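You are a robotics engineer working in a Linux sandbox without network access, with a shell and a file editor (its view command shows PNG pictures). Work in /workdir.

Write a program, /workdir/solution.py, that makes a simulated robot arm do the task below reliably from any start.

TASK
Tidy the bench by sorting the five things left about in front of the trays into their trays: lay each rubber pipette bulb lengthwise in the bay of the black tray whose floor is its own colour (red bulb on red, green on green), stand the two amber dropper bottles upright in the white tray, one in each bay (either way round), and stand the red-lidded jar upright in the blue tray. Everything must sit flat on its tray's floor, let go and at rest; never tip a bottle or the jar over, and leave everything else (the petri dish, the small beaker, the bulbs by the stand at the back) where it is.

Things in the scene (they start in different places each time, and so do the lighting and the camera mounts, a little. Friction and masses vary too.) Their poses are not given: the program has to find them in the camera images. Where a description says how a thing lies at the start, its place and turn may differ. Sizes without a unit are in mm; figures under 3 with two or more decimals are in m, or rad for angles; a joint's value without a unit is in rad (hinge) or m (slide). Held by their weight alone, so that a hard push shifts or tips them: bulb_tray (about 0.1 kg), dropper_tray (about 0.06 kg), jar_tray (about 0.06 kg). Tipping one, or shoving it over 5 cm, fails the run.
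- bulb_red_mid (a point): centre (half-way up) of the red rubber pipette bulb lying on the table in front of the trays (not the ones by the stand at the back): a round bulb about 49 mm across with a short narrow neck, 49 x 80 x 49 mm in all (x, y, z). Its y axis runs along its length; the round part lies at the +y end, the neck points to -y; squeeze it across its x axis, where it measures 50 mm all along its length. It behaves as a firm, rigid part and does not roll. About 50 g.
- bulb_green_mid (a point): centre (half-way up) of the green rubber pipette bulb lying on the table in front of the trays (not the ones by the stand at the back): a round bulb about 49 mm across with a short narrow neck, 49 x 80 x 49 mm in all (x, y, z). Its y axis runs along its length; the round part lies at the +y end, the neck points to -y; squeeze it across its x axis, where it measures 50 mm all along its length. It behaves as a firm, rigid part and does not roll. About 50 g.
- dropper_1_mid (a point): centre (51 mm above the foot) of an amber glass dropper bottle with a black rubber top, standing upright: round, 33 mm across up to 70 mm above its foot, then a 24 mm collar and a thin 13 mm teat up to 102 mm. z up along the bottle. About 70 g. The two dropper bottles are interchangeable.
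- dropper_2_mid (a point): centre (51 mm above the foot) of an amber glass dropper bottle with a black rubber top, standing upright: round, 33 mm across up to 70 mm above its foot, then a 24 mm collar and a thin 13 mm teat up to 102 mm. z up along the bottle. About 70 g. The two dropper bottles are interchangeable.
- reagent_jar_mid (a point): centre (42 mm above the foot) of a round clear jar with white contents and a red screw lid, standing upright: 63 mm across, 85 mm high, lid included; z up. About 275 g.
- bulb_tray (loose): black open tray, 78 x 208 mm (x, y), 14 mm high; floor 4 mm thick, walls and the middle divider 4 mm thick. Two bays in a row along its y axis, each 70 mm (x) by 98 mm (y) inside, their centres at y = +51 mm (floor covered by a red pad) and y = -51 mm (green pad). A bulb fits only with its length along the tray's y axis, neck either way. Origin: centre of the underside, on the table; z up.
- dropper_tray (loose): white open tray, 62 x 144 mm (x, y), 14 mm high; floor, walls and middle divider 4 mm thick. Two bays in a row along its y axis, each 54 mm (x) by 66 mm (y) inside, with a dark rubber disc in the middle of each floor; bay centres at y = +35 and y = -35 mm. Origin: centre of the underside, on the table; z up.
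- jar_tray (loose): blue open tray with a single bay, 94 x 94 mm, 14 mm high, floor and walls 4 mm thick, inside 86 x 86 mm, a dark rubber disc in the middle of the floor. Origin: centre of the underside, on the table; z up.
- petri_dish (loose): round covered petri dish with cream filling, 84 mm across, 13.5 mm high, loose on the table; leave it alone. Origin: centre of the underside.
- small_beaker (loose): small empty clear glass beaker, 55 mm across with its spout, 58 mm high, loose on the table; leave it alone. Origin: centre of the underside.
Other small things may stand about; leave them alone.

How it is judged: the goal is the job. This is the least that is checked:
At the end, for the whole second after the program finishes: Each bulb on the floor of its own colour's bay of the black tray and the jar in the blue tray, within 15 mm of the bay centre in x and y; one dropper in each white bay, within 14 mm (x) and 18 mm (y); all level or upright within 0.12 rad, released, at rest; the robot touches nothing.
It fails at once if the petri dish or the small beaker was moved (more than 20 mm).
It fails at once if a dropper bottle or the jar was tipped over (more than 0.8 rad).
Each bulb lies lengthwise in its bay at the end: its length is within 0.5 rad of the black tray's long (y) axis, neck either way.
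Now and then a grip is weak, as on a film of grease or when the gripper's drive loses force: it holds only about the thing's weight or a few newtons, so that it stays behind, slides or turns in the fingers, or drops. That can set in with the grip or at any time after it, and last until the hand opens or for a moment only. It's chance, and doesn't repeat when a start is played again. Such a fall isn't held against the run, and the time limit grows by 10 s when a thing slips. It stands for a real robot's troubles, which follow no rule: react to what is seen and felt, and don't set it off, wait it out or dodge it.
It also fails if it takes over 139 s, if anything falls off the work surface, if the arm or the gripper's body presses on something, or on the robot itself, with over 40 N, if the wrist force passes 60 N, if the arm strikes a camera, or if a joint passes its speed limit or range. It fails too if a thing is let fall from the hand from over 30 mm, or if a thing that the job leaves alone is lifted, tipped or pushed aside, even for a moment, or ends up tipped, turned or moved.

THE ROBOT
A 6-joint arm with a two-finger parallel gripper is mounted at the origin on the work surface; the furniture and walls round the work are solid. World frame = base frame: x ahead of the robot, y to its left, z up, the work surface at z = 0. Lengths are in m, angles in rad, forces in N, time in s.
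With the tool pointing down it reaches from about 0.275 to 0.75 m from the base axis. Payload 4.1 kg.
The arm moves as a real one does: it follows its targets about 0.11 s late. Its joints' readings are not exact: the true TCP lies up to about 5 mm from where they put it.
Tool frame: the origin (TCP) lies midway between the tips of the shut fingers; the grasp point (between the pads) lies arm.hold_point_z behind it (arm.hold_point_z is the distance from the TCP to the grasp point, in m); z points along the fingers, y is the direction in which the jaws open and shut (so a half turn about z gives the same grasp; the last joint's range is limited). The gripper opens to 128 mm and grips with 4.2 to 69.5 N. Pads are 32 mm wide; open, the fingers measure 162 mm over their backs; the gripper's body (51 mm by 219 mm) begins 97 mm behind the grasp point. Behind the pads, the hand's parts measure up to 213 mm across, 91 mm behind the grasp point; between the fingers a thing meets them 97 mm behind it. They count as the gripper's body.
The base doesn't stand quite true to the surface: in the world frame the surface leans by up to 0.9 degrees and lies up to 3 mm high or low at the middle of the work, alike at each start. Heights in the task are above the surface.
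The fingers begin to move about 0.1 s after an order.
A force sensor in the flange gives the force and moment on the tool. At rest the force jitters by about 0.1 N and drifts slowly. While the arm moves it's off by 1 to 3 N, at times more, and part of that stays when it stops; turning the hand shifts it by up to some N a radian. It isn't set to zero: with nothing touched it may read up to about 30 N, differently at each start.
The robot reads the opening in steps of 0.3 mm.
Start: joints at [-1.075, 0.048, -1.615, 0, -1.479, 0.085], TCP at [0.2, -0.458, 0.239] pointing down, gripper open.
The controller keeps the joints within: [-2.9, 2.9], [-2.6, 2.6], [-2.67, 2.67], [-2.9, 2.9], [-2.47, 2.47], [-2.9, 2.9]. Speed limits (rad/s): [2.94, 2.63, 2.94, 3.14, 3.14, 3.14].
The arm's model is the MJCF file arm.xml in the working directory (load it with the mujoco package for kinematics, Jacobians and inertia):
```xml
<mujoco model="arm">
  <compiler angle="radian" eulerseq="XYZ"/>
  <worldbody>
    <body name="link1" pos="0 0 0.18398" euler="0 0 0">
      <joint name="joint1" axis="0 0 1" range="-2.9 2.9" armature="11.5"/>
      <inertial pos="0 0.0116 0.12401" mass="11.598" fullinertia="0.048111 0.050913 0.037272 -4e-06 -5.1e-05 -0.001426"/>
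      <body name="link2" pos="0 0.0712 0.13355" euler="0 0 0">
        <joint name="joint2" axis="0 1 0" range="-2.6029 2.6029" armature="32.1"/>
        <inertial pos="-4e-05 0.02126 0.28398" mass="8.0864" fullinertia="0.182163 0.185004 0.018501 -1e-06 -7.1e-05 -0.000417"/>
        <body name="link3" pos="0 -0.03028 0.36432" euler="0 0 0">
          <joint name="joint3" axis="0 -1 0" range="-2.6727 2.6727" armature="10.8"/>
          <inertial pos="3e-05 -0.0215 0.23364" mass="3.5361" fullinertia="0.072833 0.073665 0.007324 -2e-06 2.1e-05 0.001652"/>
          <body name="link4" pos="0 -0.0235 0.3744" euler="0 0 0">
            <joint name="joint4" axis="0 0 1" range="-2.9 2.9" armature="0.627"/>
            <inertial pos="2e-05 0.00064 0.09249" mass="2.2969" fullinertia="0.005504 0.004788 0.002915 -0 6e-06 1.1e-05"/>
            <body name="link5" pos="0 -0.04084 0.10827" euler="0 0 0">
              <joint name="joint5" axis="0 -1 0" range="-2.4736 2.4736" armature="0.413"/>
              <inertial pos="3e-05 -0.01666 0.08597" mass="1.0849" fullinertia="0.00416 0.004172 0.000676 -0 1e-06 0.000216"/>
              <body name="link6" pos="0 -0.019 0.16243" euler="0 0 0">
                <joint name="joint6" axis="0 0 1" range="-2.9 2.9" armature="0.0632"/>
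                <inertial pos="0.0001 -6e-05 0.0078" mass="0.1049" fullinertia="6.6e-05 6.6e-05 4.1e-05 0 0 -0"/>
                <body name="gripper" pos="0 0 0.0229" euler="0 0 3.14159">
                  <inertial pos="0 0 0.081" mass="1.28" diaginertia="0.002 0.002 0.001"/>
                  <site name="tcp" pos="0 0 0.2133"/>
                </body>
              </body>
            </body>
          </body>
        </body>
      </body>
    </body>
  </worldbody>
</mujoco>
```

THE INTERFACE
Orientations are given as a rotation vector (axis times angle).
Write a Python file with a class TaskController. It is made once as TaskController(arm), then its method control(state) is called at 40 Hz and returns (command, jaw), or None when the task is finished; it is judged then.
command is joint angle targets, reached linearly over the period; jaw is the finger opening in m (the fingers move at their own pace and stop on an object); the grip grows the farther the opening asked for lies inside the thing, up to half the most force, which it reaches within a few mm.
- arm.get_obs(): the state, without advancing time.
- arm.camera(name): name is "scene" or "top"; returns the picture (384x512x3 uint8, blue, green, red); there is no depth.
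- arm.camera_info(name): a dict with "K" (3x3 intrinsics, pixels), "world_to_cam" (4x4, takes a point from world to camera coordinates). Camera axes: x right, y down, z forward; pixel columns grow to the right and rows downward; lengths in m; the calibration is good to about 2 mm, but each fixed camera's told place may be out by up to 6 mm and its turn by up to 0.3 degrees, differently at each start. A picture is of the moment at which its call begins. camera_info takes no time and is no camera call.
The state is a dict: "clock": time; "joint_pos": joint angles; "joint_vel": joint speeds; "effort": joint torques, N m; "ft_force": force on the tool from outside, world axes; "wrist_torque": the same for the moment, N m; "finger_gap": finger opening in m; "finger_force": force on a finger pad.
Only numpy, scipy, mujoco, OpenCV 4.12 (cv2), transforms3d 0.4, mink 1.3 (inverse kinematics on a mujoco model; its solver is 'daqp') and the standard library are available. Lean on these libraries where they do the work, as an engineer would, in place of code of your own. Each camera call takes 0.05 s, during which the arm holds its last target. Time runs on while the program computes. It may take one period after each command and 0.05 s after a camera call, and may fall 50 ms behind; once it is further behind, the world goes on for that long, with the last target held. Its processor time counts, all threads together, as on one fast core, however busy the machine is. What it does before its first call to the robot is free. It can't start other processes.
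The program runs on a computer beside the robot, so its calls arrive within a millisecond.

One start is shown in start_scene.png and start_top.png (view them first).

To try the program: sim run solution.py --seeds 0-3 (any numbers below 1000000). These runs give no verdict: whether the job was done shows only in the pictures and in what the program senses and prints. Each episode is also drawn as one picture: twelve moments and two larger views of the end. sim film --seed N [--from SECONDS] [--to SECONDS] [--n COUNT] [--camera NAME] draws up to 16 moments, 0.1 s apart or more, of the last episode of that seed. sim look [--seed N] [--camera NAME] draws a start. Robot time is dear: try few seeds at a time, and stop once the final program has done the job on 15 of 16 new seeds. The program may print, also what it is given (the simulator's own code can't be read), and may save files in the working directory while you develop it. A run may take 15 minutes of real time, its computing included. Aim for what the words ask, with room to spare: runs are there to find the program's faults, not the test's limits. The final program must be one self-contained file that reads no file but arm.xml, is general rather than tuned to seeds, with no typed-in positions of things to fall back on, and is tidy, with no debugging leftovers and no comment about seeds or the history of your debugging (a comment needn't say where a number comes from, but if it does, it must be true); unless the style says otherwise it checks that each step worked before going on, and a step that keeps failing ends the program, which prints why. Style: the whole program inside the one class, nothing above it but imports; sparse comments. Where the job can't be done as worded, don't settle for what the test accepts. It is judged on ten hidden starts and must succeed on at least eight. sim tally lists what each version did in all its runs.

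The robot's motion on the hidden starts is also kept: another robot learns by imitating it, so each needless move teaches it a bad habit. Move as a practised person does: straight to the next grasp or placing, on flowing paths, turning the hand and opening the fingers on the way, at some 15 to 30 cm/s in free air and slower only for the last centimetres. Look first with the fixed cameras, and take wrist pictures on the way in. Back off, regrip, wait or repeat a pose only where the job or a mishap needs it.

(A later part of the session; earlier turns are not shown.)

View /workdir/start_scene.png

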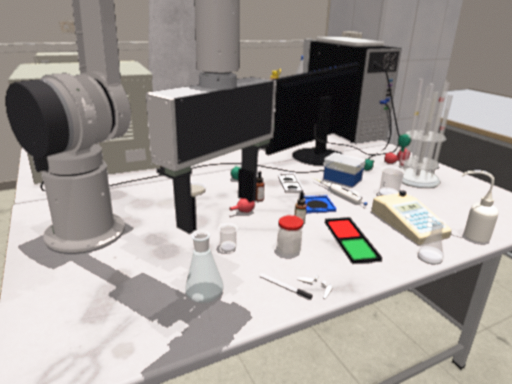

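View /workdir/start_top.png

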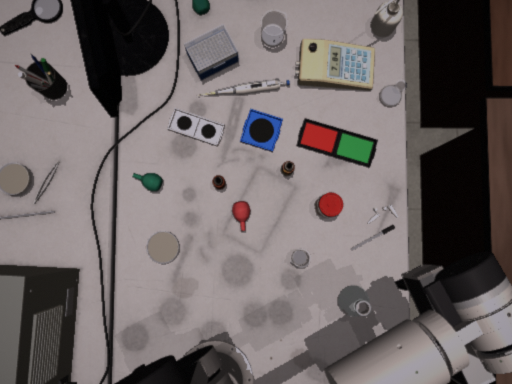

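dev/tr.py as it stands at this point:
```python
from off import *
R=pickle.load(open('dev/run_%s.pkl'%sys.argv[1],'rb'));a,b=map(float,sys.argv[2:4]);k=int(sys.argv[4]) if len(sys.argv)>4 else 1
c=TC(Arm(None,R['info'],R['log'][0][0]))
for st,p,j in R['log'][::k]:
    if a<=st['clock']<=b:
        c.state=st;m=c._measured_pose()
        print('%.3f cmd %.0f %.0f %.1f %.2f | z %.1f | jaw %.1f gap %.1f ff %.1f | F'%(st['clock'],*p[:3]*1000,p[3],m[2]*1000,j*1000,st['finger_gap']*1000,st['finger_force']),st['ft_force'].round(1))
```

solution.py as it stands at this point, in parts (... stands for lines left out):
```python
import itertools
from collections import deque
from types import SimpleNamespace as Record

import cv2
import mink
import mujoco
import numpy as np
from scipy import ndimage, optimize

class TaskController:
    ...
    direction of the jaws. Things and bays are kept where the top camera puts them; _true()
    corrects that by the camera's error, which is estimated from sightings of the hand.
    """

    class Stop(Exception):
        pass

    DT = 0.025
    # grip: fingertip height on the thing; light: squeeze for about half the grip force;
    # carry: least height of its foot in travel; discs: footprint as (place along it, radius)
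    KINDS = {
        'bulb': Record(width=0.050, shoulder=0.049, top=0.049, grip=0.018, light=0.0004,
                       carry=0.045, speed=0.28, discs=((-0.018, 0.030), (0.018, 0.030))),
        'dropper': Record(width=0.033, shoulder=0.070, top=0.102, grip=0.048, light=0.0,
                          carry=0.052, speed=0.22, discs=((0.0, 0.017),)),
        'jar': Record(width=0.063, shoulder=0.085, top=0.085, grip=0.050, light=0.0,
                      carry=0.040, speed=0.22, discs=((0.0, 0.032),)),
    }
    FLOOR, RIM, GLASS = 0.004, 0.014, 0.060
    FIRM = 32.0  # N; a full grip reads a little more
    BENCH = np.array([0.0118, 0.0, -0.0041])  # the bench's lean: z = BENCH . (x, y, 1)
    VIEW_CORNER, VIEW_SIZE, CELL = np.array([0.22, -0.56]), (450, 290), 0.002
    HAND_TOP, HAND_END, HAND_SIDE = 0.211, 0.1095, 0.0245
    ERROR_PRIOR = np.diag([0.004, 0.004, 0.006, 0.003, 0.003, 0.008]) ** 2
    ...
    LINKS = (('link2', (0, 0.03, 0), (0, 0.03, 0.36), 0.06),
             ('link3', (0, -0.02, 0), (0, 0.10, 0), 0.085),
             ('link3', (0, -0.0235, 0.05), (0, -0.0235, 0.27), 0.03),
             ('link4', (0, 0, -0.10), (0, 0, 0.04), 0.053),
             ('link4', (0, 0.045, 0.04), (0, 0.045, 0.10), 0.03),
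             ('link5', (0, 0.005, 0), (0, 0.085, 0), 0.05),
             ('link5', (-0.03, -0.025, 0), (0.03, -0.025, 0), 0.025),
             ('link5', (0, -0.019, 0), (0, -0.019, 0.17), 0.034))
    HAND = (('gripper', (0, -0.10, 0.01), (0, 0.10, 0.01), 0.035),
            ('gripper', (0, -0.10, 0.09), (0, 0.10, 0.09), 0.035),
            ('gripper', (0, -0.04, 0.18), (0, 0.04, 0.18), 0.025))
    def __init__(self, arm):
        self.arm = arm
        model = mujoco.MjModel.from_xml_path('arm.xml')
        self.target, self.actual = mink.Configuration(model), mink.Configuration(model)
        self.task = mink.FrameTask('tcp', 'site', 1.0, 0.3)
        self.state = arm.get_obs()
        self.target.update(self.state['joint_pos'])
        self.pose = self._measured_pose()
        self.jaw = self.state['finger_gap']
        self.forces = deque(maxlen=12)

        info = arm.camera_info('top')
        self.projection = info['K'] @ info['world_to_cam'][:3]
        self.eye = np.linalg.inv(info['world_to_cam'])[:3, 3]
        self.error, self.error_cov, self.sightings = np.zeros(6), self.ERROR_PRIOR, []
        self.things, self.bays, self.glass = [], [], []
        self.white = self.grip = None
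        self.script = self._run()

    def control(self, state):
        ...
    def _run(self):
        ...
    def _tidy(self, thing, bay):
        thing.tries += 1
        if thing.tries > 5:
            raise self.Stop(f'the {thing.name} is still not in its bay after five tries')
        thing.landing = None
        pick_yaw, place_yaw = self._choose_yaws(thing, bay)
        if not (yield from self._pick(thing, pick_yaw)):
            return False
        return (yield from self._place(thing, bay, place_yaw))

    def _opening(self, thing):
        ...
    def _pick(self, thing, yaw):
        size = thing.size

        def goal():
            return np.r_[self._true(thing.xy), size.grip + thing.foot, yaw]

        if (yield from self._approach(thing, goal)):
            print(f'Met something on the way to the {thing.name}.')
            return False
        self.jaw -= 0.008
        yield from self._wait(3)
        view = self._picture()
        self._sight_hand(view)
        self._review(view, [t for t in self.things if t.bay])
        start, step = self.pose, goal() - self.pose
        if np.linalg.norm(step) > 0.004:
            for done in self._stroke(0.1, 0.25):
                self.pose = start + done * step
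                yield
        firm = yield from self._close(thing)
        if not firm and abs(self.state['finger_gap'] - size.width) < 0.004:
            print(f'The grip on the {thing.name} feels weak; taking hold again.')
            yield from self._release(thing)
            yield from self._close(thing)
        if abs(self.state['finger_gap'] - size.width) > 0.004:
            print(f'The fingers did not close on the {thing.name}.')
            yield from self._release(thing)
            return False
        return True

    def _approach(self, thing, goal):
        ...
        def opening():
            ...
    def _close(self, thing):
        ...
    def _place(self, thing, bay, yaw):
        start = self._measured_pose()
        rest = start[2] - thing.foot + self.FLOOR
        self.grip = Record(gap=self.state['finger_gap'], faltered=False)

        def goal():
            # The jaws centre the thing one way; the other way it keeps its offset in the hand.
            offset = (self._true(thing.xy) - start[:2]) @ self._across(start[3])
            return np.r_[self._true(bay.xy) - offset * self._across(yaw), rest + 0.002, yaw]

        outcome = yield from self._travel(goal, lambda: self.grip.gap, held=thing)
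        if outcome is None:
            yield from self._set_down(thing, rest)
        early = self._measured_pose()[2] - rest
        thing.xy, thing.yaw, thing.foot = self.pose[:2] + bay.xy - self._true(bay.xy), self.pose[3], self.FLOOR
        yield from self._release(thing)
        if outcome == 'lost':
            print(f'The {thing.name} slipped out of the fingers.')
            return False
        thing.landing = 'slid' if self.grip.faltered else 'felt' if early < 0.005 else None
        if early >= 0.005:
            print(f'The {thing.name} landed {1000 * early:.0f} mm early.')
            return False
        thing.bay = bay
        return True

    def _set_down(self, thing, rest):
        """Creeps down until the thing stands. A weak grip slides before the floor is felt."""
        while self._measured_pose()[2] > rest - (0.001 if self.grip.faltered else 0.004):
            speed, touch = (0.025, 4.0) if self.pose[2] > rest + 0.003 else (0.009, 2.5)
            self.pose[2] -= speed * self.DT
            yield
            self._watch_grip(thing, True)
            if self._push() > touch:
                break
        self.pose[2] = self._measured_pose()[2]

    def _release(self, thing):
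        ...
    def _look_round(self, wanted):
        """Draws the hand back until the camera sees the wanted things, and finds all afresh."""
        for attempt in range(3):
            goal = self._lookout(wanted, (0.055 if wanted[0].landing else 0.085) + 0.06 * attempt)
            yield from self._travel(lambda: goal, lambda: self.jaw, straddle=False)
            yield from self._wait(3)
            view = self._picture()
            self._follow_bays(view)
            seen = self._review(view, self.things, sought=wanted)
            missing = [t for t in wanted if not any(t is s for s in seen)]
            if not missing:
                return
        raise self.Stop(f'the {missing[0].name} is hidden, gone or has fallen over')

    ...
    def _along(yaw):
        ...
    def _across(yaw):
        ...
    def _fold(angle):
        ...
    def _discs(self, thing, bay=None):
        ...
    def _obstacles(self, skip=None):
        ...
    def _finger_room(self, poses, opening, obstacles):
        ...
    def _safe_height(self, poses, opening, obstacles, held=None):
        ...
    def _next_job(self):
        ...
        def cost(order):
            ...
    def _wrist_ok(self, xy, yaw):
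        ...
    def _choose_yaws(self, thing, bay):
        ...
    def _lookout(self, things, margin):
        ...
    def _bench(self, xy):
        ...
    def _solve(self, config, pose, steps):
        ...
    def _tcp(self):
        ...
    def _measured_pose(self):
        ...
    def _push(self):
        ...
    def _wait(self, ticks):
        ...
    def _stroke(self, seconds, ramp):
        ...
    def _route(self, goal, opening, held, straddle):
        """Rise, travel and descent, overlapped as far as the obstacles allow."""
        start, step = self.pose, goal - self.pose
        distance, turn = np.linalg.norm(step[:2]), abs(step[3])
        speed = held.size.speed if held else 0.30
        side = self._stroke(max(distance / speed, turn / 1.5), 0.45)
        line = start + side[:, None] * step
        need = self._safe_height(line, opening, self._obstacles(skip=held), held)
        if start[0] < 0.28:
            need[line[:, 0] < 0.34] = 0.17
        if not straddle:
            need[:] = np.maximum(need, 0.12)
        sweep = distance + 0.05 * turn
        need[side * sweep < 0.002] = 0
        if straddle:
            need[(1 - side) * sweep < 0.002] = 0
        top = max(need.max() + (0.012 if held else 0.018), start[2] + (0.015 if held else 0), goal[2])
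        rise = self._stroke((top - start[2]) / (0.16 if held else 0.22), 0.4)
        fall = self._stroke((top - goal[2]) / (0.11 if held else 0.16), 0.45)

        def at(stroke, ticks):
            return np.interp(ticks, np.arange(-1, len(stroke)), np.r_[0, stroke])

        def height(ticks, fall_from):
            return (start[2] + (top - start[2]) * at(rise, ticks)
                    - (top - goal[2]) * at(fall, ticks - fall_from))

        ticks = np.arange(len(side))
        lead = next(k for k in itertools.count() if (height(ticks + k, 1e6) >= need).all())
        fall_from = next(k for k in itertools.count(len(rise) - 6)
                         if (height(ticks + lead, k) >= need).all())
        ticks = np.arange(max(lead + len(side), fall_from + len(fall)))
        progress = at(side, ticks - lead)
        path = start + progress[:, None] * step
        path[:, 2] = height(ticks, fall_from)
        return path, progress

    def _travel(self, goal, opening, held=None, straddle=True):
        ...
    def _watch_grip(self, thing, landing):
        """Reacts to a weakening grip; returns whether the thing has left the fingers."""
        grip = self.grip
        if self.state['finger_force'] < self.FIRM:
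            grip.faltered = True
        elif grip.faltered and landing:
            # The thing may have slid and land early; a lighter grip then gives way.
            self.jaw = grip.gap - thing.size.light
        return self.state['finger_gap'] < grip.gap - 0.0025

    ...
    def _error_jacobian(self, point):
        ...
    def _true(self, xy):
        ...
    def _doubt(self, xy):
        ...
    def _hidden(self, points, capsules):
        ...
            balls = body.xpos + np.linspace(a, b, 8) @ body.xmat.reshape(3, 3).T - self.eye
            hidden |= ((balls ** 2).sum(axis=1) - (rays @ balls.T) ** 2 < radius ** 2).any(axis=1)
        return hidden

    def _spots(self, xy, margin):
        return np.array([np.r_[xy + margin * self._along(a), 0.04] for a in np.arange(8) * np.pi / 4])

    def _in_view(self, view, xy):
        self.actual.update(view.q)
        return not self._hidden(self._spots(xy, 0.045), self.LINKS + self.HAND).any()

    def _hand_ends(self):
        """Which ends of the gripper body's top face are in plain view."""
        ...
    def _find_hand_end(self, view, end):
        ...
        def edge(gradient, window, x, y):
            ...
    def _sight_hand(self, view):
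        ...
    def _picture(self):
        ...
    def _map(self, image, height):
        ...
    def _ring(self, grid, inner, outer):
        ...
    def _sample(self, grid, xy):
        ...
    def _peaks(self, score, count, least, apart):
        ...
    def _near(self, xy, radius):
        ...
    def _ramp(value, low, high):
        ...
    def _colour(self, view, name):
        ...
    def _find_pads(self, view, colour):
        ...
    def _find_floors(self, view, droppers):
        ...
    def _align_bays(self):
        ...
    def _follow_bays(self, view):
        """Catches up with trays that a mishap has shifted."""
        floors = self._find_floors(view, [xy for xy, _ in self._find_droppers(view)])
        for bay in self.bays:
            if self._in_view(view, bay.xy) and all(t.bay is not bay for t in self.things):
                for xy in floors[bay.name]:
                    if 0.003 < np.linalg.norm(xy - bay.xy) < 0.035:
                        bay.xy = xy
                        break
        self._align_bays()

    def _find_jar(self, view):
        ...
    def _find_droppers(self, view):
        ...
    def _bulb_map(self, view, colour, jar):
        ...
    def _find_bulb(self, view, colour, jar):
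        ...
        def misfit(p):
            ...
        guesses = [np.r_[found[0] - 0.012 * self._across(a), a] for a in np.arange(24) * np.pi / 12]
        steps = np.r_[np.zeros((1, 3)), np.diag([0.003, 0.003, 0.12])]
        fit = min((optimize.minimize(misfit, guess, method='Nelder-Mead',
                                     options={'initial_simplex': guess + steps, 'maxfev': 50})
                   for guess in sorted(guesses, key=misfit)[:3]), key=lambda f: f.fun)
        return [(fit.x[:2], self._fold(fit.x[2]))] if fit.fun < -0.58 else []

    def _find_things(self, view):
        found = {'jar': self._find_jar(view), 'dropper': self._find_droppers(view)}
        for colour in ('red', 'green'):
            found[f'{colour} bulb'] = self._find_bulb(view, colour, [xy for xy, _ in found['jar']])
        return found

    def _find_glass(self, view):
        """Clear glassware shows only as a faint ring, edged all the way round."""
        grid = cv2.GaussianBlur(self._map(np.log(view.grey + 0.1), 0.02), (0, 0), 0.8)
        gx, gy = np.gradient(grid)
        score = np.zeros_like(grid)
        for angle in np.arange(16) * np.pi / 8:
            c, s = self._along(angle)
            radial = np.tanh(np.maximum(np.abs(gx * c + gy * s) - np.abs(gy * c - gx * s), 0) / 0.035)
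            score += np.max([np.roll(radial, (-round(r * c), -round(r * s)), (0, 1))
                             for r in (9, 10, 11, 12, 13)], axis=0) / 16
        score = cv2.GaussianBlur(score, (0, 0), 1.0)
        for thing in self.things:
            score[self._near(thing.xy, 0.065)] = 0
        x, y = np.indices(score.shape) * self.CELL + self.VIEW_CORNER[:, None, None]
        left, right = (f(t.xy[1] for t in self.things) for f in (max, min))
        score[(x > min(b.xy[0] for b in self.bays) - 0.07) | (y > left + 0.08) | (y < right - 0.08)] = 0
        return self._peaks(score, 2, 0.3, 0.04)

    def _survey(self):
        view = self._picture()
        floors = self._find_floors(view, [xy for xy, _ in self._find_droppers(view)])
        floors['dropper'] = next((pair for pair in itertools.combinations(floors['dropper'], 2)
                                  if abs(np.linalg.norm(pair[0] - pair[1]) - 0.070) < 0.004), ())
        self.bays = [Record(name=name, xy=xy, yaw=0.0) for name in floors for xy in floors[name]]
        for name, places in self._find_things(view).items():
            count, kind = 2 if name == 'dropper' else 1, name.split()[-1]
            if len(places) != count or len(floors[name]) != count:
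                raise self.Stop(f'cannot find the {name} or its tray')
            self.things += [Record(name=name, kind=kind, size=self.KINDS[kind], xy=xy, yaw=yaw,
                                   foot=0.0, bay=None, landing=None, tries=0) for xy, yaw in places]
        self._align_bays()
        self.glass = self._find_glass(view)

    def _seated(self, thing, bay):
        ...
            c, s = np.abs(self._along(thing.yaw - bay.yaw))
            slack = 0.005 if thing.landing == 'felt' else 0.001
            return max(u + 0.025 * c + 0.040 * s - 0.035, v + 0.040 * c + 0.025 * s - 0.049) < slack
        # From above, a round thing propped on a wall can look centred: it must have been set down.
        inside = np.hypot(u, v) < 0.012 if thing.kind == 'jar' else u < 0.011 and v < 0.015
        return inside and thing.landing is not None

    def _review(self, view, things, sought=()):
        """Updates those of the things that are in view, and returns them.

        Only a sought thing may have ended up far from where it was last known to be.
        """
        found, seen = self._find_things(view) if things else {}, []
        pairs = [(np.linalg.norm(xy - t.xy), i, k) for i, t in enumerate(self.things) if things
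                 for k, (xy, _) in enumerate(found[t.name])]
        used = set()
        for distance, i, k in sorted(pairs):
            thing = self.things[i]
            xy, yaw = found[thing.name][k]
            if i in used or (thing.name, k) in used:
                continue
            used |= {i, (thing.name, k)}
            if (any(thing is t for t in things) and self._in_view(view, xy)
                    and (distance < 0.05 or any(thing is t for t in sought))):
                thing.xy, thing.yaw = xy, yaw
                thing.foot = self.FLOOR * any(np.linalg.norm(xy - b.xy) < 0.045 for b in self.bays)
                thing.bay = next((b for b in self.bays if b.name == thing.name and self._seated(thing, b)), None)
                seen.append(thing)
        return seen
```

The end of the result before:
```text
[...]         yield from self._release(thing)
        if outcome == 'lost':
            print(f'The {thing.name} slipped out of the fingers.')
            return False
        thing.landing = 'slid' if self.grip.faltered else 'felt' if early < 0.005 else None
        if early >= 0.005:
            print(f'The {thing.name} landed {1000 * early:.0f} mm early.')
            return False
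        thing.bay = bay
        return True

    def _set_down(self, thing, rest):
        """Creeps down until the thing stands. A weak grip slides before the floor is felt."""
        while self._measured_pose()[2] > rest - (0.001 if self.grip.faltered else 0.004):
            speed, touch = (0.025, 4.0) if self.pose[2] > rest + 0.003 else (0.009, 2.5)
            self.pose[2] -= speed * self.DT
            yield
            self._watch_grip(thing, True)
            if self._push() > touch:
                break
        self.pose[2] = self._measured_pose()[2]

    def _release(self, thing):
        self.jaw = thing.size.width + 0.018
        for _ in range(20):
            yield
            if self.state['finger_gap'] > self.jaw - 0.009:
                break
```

```bash
cd /workdir; python - <<'E'
s=open('solution.py').read()
def between(a,b,new):
    global s
    i=s.index(a);j=s.index(b,i) if b else len(s);s=s[:i]+new+s[j:]
def rep(a,b):
    global s
    assert s.count(a)==1,a;s=s.replace(a,b)
between("    def _find_things(","    def _find_glass(",'''    def _find(self, view, name):
        """The places (xy, yaw) at which things of this name are seen."""
        if name == 'dropper':
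            return self._find_droppers(view)
        jar = self._find_jar(view)
        return jar if name == 'jar' else self._find_bulb(view, name.split()[0], [xy for xy, _ in jar])

''')
rep('''        for name, places in self._find_things(view).items():
''','''        for name in floors:
            places = self._find(view, name)
''')
rep("landing=None, tries=0)","landing=None, checked=False, tries=0)\n                           ")
rep("                            for xy, yaw in places]","                            for xy, yaw in places]")
between("    def _review(",None,'''    def _review(self, view, things, sought=()):
        """Updates those of the things that are in view, and returns them.

        Only a sought thing may have ended up far from where it was last known to be.
        """
        seen = []
        for name in sorted({t.name for t in things}):
            alike, places = [t for t in self.things if t.name == name], self._find(view, name)
            distance = np.array([[np.linalg.norm(xy - t.xy) for xy, _ in places] for t in alike])
            for i, k in zip(*optimize.linear_sum_assignment(distance)):
                thing, (xy, yaw) = alike[i], places[k]
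                if thing in things and self._in_view(view, xy) and (distance[i, k] < 0.05 or thing in sought):
                    thing.xy, thing.yaw, thing.checked = xy, yaw, True
                    thing.foot = self.FLOOR * any(np.linalg.norm(xy - b.xy) < 0.045 for b in self.bays)
                    thing.bay = next((b for b in self.bays if b.name == name and self._seated(thing, b)), None)
                    seen.append(thing)
        return seen
''')
rep("from types import SimpleNamespace as Record\n","from types import SimpleNamespace as Record\n")
rep('''    DT = 0.025
''','''    class Thing(Record):
        """One of the five things; equal only to itself."""
        __eq__, __hash__ = object.__eq__, object.__hash__

    DT = 0.025
''')
between("            self.things += [Record(","        self._align_bays()\n        self.glass",'''            self.things += [self.Thing(name=name, kind=kind, size=self.KINDS[kind], xy=xy, yaw=yaw, foot=0.0,
                                       bay=None, landing=None, checked=False, tries=0)
                            for xy, yaw in places]
''')
rep("if not any(t is s for s in seen)]","if t not in seen]")
rep("self._review(view, [t for t in self.things if t.bay])","self._review(view, [t for t in self.things if t.bay and not t.checked and self._in_view(view, t.xy)])")
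rep("thing.landing = None\n","thing.landing, thing.checked = None, False\n")
rep("itertools.count(len(rise) - 6)","itertools.count(len(rise) - 6 if top > start[2] else 0)")
rep("        while self._measured_pose()[2] > rest - (0.001 if self.grip.faltered else 0.004):","        while self.pose[2] > rest - (0.003 if self.grip.faltered else 0.006):")
rep("        thing.xy, thing.yaw, thing.foot = self.pose[:2] + bay.xy - self._true(bay.xy), self.pose[3], self.FLOOR\n","        thing.xy = self.pose[:2] + bay.xy - self._true(bay.xy)\n        thing.yaw, thing.foot = self.pose[3], self.FLOOR\n")
open('solution.py','w').write(s)
E
python dev/off.py | grep -c cannot; cat solution.py dev/wrap.py > dev/f.py; cat >> dev/f.py <<'E'
    def _place(s,t,b,yaw):
        if t.tries==1 and t.kind!='dropper':
            old=b.xy; b.xy=old+{'jar':(-.017,0),'red bulb':(0,.018),'green bulb':(0,-.02)}[t.name]
            s.ev.append('INJECT'); s._watch_grip=lambda *a:(setattr(s.grip,'faltered',True),setattr(s,'jaw',s.grip.gap-t.size.light) if a[1] else 0,False)[2]
            r=yield from super()._place(t,b,yaw); b.xy=old; del s._watch_grip; t.landing=None; return r
        r=yield from super()._place(t,b,yaw)
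        if t.tries==1 and t is s.things[-1]: t.landing=None; t.bay=None; return False
        return r
E
sim run dev/f.py --seeds 207
```

```text
0
seed 207: ran (58.43 s, 1.1 s of it while the program computed)
  peaks (forces smoothed over 0.04 s; joint_speed as a share of its limit): {'wrist_N': 16.88, 'joint_speed': 0.47}
  printed:
    The jar landed 10 mm early.
    The green bulb landed 10 mm early.
    All five things are in their trays.
    0.3388 
     0.0 JOB jar [ 0.41  -0.302]; 1.0 hand [0.9 3.5]; 2.1 hand [ 2.7 -0.5]; INJECT; down 9.6 WEAK; 
     6.2 JOB green bulb [ 0.459 -0.094]; 8.1 hand [ 4.4 -0.9]; INJECT; down 9.8 WEAK; 
     13.1 JOB dropper [ 0.429 -0.173]; 14.8 hand [3.5 0.3]; down -0.0; 
     18.3 JOB dropper [0.438 0.236]; 20.5 hand [ 7.6 -0.9]; 20.5 hand [7.4 1.1]; down 0.1; 
     25.5 JOB dropper [0.62  0.103]; 29.1 hand [ 5.5 -0.1]; down -0.1; 
     30.6 JOB red bulb [0.461 0.066]; 32.8 hand [ 6.4 -1. ]; INJECT; down -2.2 WEAK; 
     36.8 JOB green bulb [ 0.676 -0.271]; 39.9 hand [ 2.  -3.5]; down -0.3; 
     42.4 JOB jar [ 0.55  -0.339]; 45.5 hand [ 1.  -1.5]; down 0.0; 
     49.1 JOB red bulb [0.46  0.066]; 51.2 hand [ 6.5 -0.9]; down 0.7
    END [('red bulb', [4.0, -0.4], -0.04), ('green bulb', [3.5, -0.5], -0.02), ('jar', [1.7, -1.6], ''), ('dropper', [-2.5, -2.2], ''), ('dropper', [-2.7, -0.5], '')]
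seed 207 drawn, picture: /workdir/pics/film_33_207.png
1 run
```

View /workdir/pics/film_33_207.png

```bash
cd /workdir; python dev/tr.py 0.3388 33.0 34.2 4; sed -n 215,420p solution.py; awk 'length>110' solution.py; python -m pyflakes solution.py 2>&1 | head
```

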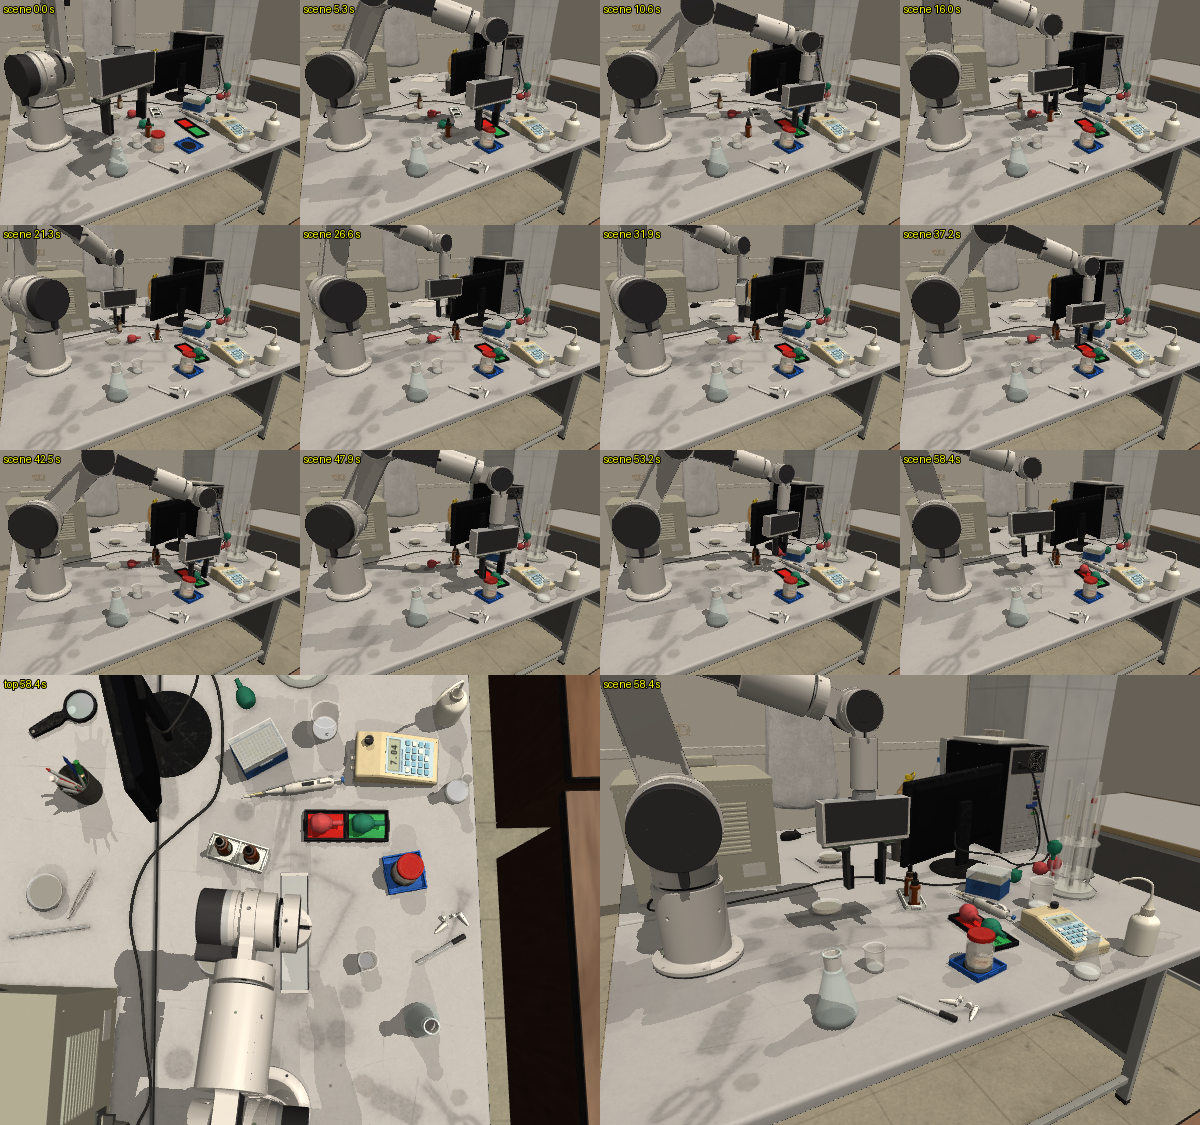

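```text
33.050 cmd 467 66 18.0 1.49 | z 19.5 | jaw 44.0 gap 52.5 ff 0.0 | F [-1.  -2.5 -1.7]
33.150 cmd 467 66 18.1 1.49 | z 19.4 | jaw 44.0 gap 49.4 ff 34.4 | F [-4.  -2.2 12.5]
33.250 cmd 467 66 20.5 1.49 | z 19.4 | jaw 44.0 gap 49.2 ff 19.5 | F [-0.9 -2.6 -1.2]
33.350 cmd 467 66 29.4 1.49 | z 19.7 | jaw 44.0 gap 49.2 ff 1.2 | F [-0.8 -2.6 -3.2]
33.450 cmd 467 66 44.0 1.49 | z 24.5 | jaw 44.0 gap 49.2 ff 1.1 | F [-0.1 -2.3 -4. ]
33.550 cmd 468 65 60.0 1.49 | z 37.9 | jaw 44.0 gap 49.2 ff 1.1 | F [-1.5 -2.9 -3.5]
33.650 cmd 473 60 76.0 1.45 | z 56.2 | jaw 44.0 gap 46.1 ff 0.0 | F [-0.3 -0.4 -2.4]
33.750 cmd 486 48 92.0 1.36 | z 74.2 | jaw 44.0 gap 44.3 ff 0.0 | F [-1.9  0.6 -3.1]
33.850 cmd 505 30 107.9 1.22 | z 91.4 | jaw 44.0 gap 44.0 ff 0.0 | F [-1.6 -1.1 -1. ]
33.950 cmd 525 11 121.5 1.08 | z 108.1 | jaw 44.0 gap 44.0 ff 0.0 | F [-1.1 -2.  -0.8]
34.050 cmd 545 -8 128.5 0.94 | z 122.7 | jaw 44.0 gap 44.0 ff 0.0 | F [-0.5 -5.  -0.1]
34.150 cmd 565 -27 129.3 0.79 | z 132.0 | jaw 44.0 gap 44.0 ff 0.0 | F [ 2.4 -2.3 -2.2]
    def _release(self, thing):
        self.jaw = thing.size.width + 0.018
        for _ in range(20):
            yield
            if self.state['finger_gap'] > self.jaw - 0.009:
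                break

    def _look_round(self, wanted):
        """Draws the hand back until the camera sees the wanted things, and finds all afresh."""
        for attempt in range(3):
            goal = self._lookout(wanted, (0.055 if wanted[0].landing else 0.085) + 0.06 * attempt)
            yield from self._travel(lambda: goal, lambda: self.jaw, straddle=False)
            yield from self._wait(3)
            view = self._picture()
            self._follow_bays(view)
            seen = self._review(view, self.things, sought=wanted)
            missing = [t for t in wanted if t not in seen]
            if not missing:
                return
        raise self.Stop(f'the {missing[0].name} is hidden, gone or has fallen over')

    # ---- planning ----

    @staticmethod
    def _along(yaw):
        return np.array([np.cos(yaw), np.sin(yaw)])

    @staticmethod
    def _across(yaw):
        return np.array([-np.sin(yaw), np.cos(yaw)])

    @staticmethod
    def _fold(angle):
        return (angle + np.pi / 2) % np.pi - np.pi / 2

    def _discs(self, thing, bay=None):
        """Rows of (x, y, radius, top) that cover a thing, where it is or in a bay."""
        at, foot = (bay, self.FLOOR) if bay else (thing, thing.foot)
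        return [(*(at.xy + d * self._across(at.yaw)), r, foot + thing.size.top)
                for d, r in thing.size.discs]

    def _obstacles(self, skip=None):
        rows = [d for t in self.things if t is not skip for d in self._discs(t)]
        rows += [(*xy, 0.030, self.GLASS) for xy in self.glass]
        return np.array([(*self._true(np.array(r[:2])), *r[2:]) for r in rows])

    def _finger_room(self, poses, opening, obstacles):
        """Sideways room between the fingers and each obstacle, for each pose."""
        away = obstacles[None, :, :2] - poses[:, None, :2]
        along = np.abs(np.einsum('pok,kp->po', away, self._along(poses[:, 3])))
        across = np.abs(np.einsum('pok,kp->po', away, self._across(poses[:, 3])))
        return np.hypot(np.maximum(along - opening / 2 - 0.017, 0),
                        np.maximum(across - 0.016, 0)) - obstacles[:, 2]

    def _safe_height(self, poses, opening, obstacles, held=None):
        """The least TCP height at each pose."""
        near = self._finger_room(poses, opening, obstacles) < 0.010
        height = np.max(near * (obstacles[:, 3] + 0.012), axis=1)
        if held is None:
            return np.maximum(height, 0.045)
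        size = held.size
        foot = np.full(len(poses), size.carry)
        for d, r in size.discs:
            centre = poses[:, :2] + d * self._across(poses[:, 3]).T
            room = np.linalg.norm(centre[:, None] - obstacles[:, :2], axis=2) - obstacles[:, 2] - r
            over = obstacles[:, 3] + size.carry - self.RIM
            foot = np.maximum(foot, np.max((room < 0.012) * over, axis=1))
        return np.maximum(height, foot + size.grip)

    def _next_job(self):
        """The first move of the shortest order that carries least over other things."""
        todo = [t for t in self.things if t.bay is None]
        free = [b for b in self.bays if all(t.bay is not b for t in self.things)]
        jobs = [(t, b) for t in todo for b in free if b.name == t.name]
        length, nuisance, opener = [], np.zeros((len(jobs), len(jobs), 2)), []
        for i, (thing, bay) in enumerate(jobs):
            size, opening = thing.size, self._opening(thing)
            pick = np.r_[thing.xy, size.grip, thing.yaw]
            line = np.linspace(pick, np.r_[bay.xy, 0, thing.yaw + self._fold(bay.yaw - thing.yaw)], 30)
            length.append(np.linalg.norm(bay.xy - thing.xy))
            for j, (other, other_bay) in enumerate(jobs):
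                for done in (0, 1) if other is not thing else ():
                    discs = np.array(self._discs(other, other_bay if done else None))
                    rise = self._safe_height(line, size.width, discs, thing).max()
                    room = self._finger_room(line[:1], opening, discs).min()
                    nuisance[i, j, done] = (rise - size.grip - size.carry) * (
                        4 if thing.kind == 'bulb' else 10)
                    if thing.kind == 'bulb':
                        nuisance[i, j, done] += 50 * max(0.015 - room, 0)
                    if not done and np.linalg.norm(other.xy - bay.xy) < 0.06:
                        nuisance[i, j, done] += 10
            opener.append(np.linalg.norm(thing.xy - self.pose[:2]))
            if not self.sightings:
                pick[2:] = size.grip + 0.09, self._choose_yaws(thing, bay)[0]
                self.actual.update(self.state['joint_pos'])
                self._solve(self.actual, pick, 8)
                opener[i] += 0.0 if self._hand_ends() else 0.5

        def cost(order):
            total = opener[order[0]] + sum(length[i] for i in order)
            for i, j in zip(order, order[1:]):
                total += np.linalg.norm(jobs[i][1].xy - jobs[j][0].xy)
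            return total + sum(nuisance[i, j, 0] + nuisance[j, i, 1]
                               for i, j in itertools.combinations(order, 2))

        sets = [s for s in itertools.combinations(range(len(jobs)), len(todo))
                if len({id(part) for i in s for part in jobs[i]}) == 2 * len(todo)]
        return jobs[min((o for s in sets for o in itertools.permutations(s)), key=cost)[0]]

    def _wrist_ok(self, xy, yaw):
        return abs(np.arctan2(xy[1], xy[0]) + 0.1 - yaw + np.pi / 2) < 2.7

    def _choose_yaws(self, thing, bay):
        """Jaw directions for picking and placing: clear of the neighbours, with least turning."""
        obstacles = self._obstacles(skip=thing)
        obstacles = obstacles[obstacles[:, 3] > thing.size.grip - 0.010]
        if thing.kind == 'bulb':
            picks = thing.yaw + np.pi * np.arange(-2, 3)
        else:
            picks = self.pose[3] + np.arange(-32, 33) * 0.1
        poses = np.c_[np.tile(np.r_[self._true(thing.xy), 0], (len(picks), 1)), picks]
        rooms = self._finger_room(poses, self._opening(thing), obstacles).min(axis=1, initial=1)
        options = []
        for pick, room in zip(picks, rooms):
            for half in (0, np.pi):
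                # Round things go in with the hand's long body nearly along x, clear of the back.
                place = half + (bay.yaw if thing.kind == 'bulb' else np.clip(pick - half, -0.35, 0.1))
                # Close to the base, tall clutter may stand under a body that points inward.
                inward = max(0.27 - thing.xy[0] + self.HAND_END * abs(np.cos(pick)), 0)
                if self._wrist_ok(thing.xy, pick) and self._wrist_ok(bay.xy, place):
                    turn = abs(pick - self.pose[3]) + 1.2 * abs(place - pick)
                    options.append((turn + 200 * max(0.025 - room, 0) + 60 * inward, pick, place))
        if not options:
            raise self.Stop(f'the wrist cannot turn to the {thing.name}')
        return min(options)[1:]

    def _lookout(self, things, margin):
        """The nearest pose from which the arm hides none of these things."""
        spots = np.vstack([self._spots(t.xy, margin) for t in things])
        poses = [np.r_[r * self._along(a), 0.14, self.pose[3]]
                 for r in np.arange(0.30, 0.56, 0.05) for a in np.arange(-1.2, 0.31, 0.125)]
        poses.sort(key=lambda p: np.linalg.norm(p[:2] - self.pose[:2]))
        self.actual.update(self.state['joint_pos'])
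        for pose in poses:
            if pose[0] < 0.30:
                pose[2] = 0.18
            if self._wrist_ok(pose, pose[3]):
                self._solve(self.actual, pose, 2)
                if not self._hidden(spots, self.LINKS + self.HAND).any():
                    return pose
        return np.r_[0.45 * self._along(-1.2), 0.18, np.clip(self.pose[3], -2.2, 3.0)]

    # ---- motion ----

    def _bench(self, xy):
        return self.BENCH @ (xy[0], xy[1], 1.0)

    def _solve(self, config, pose, steps):
        frame = np.eye(4)
        c, s = self._along(pose[3])
        frame[:3, :3] = [[s, -c, 0], [-c, -s, 0], [0, 0, -1]]
        frame[:3, 3] = pose[0], pose[1], pose[2] + self._bench(pose)
        self.task.set_target(mink.SE3.from_matrix(frame))
        for _ in range(steps):
            config.integrate_inplace(mink.solve_ik(config, [self.task], 1.0, 'daqp', 1e-6), 1.0)
        return config.q

    def _tcp(self):
        return self.actual.get_transform_frame_to_world('tcp', 'site').as_matrix()

    def _measured_pose(self):
        q = self.state['joint_pos']
        self.actual.update(q)
        tcp = self._tcp()
        rough = q[0] - q[5] + np.pi / 2
        yaw = rough + self._fold(np.arctan2(tcp[1, 1], tcp[0, 1]) - rough)
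        return np.r_[tcp[:2, 3], tcp[2, 3] - self._bench(tcp[:2, 3]), yaw]

    def _push(self):
        """The rise of the upward force over its recent level."""
        forces = list(self.forces)
        return forces[-1] - np.median(forces[:-3] or forces)

    def _wait(self, ticks):
        for _ in range(ticks):
            yield

    def _stroke(self, seconds, ramp):
        """Progress from 0 to 1, tick by tick: a steady speed with smoothed ends."""
        speed = np.convolve(np.ones(max(int(np.ceil(seconds / self.DT)), 2)),
                            np.hanning(int(ramp / self.DT) + 2)[1:-1])
        return np.cumsum(speed) / speed.sum()

    def _route(self, goal, opening, held, straddle):
        """Rise, travel and descent, overlapped as far as the obstacles allow."""
        start, step = self.pose, goal - self.pose
        distance, turn = np.linalg.norm(step[:2]), abs(step[3])
        speed = held.size.speed if held else 0.30
        side = self._stroke(max(distance / speed, turn / 1.5), 0.45)
        line = start + side[:, None] * step
        need = self._safe_height(line, opening, self._obstacles(skip=held), held)
        if start[0] < 0.28:
            need[line[:, 0] < 0.34] = 0.17
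        if not straddle:
            need[:] = np.maximum(need, 0.12)
        sweep = distance + 0.05 * turn
                    thing.bay = next((b for b in self.bays if b.name == name and self._seated(thing, b)), None)
```

```bash
cd /workdir; python - <<'E'
s=open('solution.py').read()
def rep(a,b):
    global s
    assert s.count(a)==1,a;s=s.replace(a,b)
rep("        grip = self.grip\n","        hold = self.hold\n")
s=s.replace("self.grip.","self.hold.").replace("self.grip =","self.hold =").replace(" grip.faltered"," hold.faltered").replace(" grip.gap"," hold.gap")
rep("thing.bay = next((b for b in self.bays if b.name == name and self._seated(thing, b)), None)","own = (b for b in self.bays if b.name == name and self._seated(thing, b))\n                    thing.bay = next(own, None)")
rep("            if held and self.hold.faltered and landing","            # After a weak spell the last centimetres are left to the slow, feeling descent.\n            if held and self.hold.faltered and landing")
rep("    def _in_view(","    def _in_view(")
open('solution.py','w').write(s)
E
sed -i 's/s\.grip\./s.hold./g' dev/wrap.py; sed -n 420,505p solution.py; grep -n "\bgrip\.\|self\.P\b" solution.py; sim run solution.py --seeds 1000-1007
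```

```text
        sweep = distance + 0.05 * turn
        need[side * sweep < 0.002] = 0
        if straddle:
            need[(1 - side) * sweep < 0.002] = 0
        top = max(need.max() + (0.012 if held else 0.018), start[2] + (0.015 if held else 0), goal[2])
        rise = self._stroke((top - start[2]) / (0.16 if held else 0.22), 0.4)
        fall = self._stroke((top - goal[2]) / (0.11 if held else 0.16), 0.45)

        def at(stroke, ticks):
            return np.interp(ticks, np.arange(-1, len(stroke)), np.r_[0, stroke])

        def height(ticks, fall_from):
            return (start[2] + (top - start[2]) * at(rise, ticks)
                    - (top - goal[2]) * at(fall, ticks - fall_from))

        ticks = np.arange(len(side))
        lead = next(k for k in itertools.count() if (height(ticks + k, 1e6) >= need).all())
        fall_from = next(k for k in itertools.count(len(rise) - 6 if top > start[2] else 0)
                         if (height(ticks + lead, k) >= need).all())
        ticks = np.arange(max(lead + len(side), fall_from + len(fall)))
        progress = at(side, ticks - lead)
        path = start + progress[:, None] * step
        path[:, 2] = height(ticks, fall_from)
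        return path, progress

    def _travel(self, goal, opening, held=None, straddle=True):
        """Moves to goal(). Returns None, 'lost' (the held thing) or 'contact'."""
        aim = goal()
        width = opening() if held else max(opening(), min(self.jaw, 0.09))
        path, progress = self._route(aim, width, held, straddle)
        if held:
            path = path[:-3]
        wanted, easing, shift = np.zeros(4), np.zeros(4), np.zeros(4)
        next_look = 0
        for tick, (pose, done) in enumerate(zip(path, progress)):
            if (straddle and next_look <= tick < len(path) - 28 and done > 0.3
                    and self._doubt(aim[:2]) > 0.0035
                    and np.linalg.norm(aim[:2] - self._measured_pose()[:2]) < 0.15 and self._hand_ends()):
                self._sight_hand(self._picture())
                wanted, next_look = goal() - aim, tick + 12
            easing += 0.3 * (wanted - easing)
            shift += 0.3 * (easing - shift)
            velocity = pose + shift - self.pose
            landing = done > 0.97 and velocity[2] < 0
            self.pose = pose + shift
            if held is None and done > 0.3:
                self.jaw = opening()
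            yield
            if held and self._watch_grip(held, landing):
                self.jaw = held.size.width + 0.018
                for _ in range(6):
                    velocity *= 0.6
                    self.pose = self.pose + velocity
                    yield
                return 'lost'
            if landing and self._push() > 8.0:
                self.pose[2] = self._measured_pose()[2]
                return 'contact'
            # After a weak spell the last centimetres are left to the slow, feeling descent.
            if held and self.hold.faltered and landing and done > 0.999 and pose[2] < aim[2] + 0.028:
                self.pose[[0, 1, 3]] = (aim + shift)[[0, 1, 3]]
                break
        self.pose += wanted - shift
        return None

    def _watch_grip(self, thing, landing):
        """Reacts to a weakening grip; returns whether the thing has left the fingers."""
        hold = self.hold
        if self.state['finger_force'] < self.FIRM:
            hold.faltered = True
        elif hold.faltered and landing:
            # The thing may have slid and land early; a lighter grip then gives way.
            self.jaw = hold.gap - thing.size.light
        return self.state['finger_gap'] < hold.gap - 0.0025

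    # ---- the camera's error ----

    def _error_jacobian(self, point):
        """How a shift and turn of the camera moves a point seen at a known height."""
        ray = point - self.eye
        slide = np.c_[np.eye(2), -ray[:2] / ray[2]]
        return slide @ np.c_[np.eye(3), np.cross(np.eye(3), ray).T]

    def _true(self, xy):
        return xy + self._error_jacobian(np.r_[xy, 0.03]) @ self.error

seed 1000: ran (32.26 s, 0.31 s of it while the program computed)
  peaks (forces smoothed over 0.04 s; joint_speed as a share of its limit): {'wrist_N': 14.96, 'joint_speed': 0.54}
  printed:
    All five things are in their trays.
seed 1001: ran (33.27 s, 0.3 s of it while the program computed)
  peaks (forces smoothed over 0.04 s; joint_speed as a share of its limit): {'wrist_N': 15.68, 'joint_speed': 0.54}
  printed:
    All five things are in their trays.
seed 1002: ran (33.51 s, 0.31 s of it while the program computed)
  peaks (forces smoothed over 0.04 s; joint_speed as a share of its limit): {'wrist_N': 15.24, 'joint_speed': 0.5}
  printed:
    All five things are in their trays.
seed 1003: ran (37.01 s, 0.53 s of it while the program computed)
  peaks (forces smoothed over 0.04 s; joint_speed as a share of its limit): {'wrist_N': 13.41, 'joint_speed': 0.44}
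  printed:
    The red bulb landed 7 mm early.
    All five things are in their trays.
seed 1004: ran (33.2 s, 0.3 s of it while the program computed)
  peaks (forces smoothed over 0.04 s; joint_speed as a share of its limit): {'wrist_N': 17.91, 'joint_speed': 0.39}
  printed:
    All five things are in their trays.
seed 1005: ran (32.12 s, 0.3 s of it while the program computed)
  peaks (forces smoothed over 0.04 s; joint_speed as a share of its limit): {'wrist_N': 21.11, 'joint_speed': 0.35}
  printed:
    All five things are in their trays.
seed 1006: ran (38.07 s, 0.44 s of it while the program computed)
  peaks (forces smoothed over 0.04 s; joint_speed as a share of its limit): {'wrist_N': 18.84, 'joint_speed': 0.39}
  printed:
    The dropper slipped out of the fingers.
    All five things are in their trays.
seed 1007: ran (33.77 s, 0.4 s of it while the program computed)
  peaks (forces smoothed over 0.04 s; joint_speed as a share of its limit): {'wrist_N': 20.59, 'joint_speed': 0.45}
  printed:
    The red bulb slipped out of the fingers.
    All five things are in their trays.
seed 1000 drawn, picture: /workdir/pics/film_41_1000.png
seed 1001 drawn, picture: /workdir/pics/film_41_1001.png
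seed 1002 drawn, picture: /workdir/pics/film_41_1002.png
seed 1003 drawn, picture: /workdir/pics/film_41_1003.png
seed 1004 drawn, picture: /workdir/pics/film_41_1004.png
seed 1005 drawn, picture: /workdir/pics/film_41_1005.png
seed 1006 drawn, picture: /workdir/pics/film_41_1006.png
seed 1007 drawn, picture: /workdir/pics/film_41_1007.png
8 run
```

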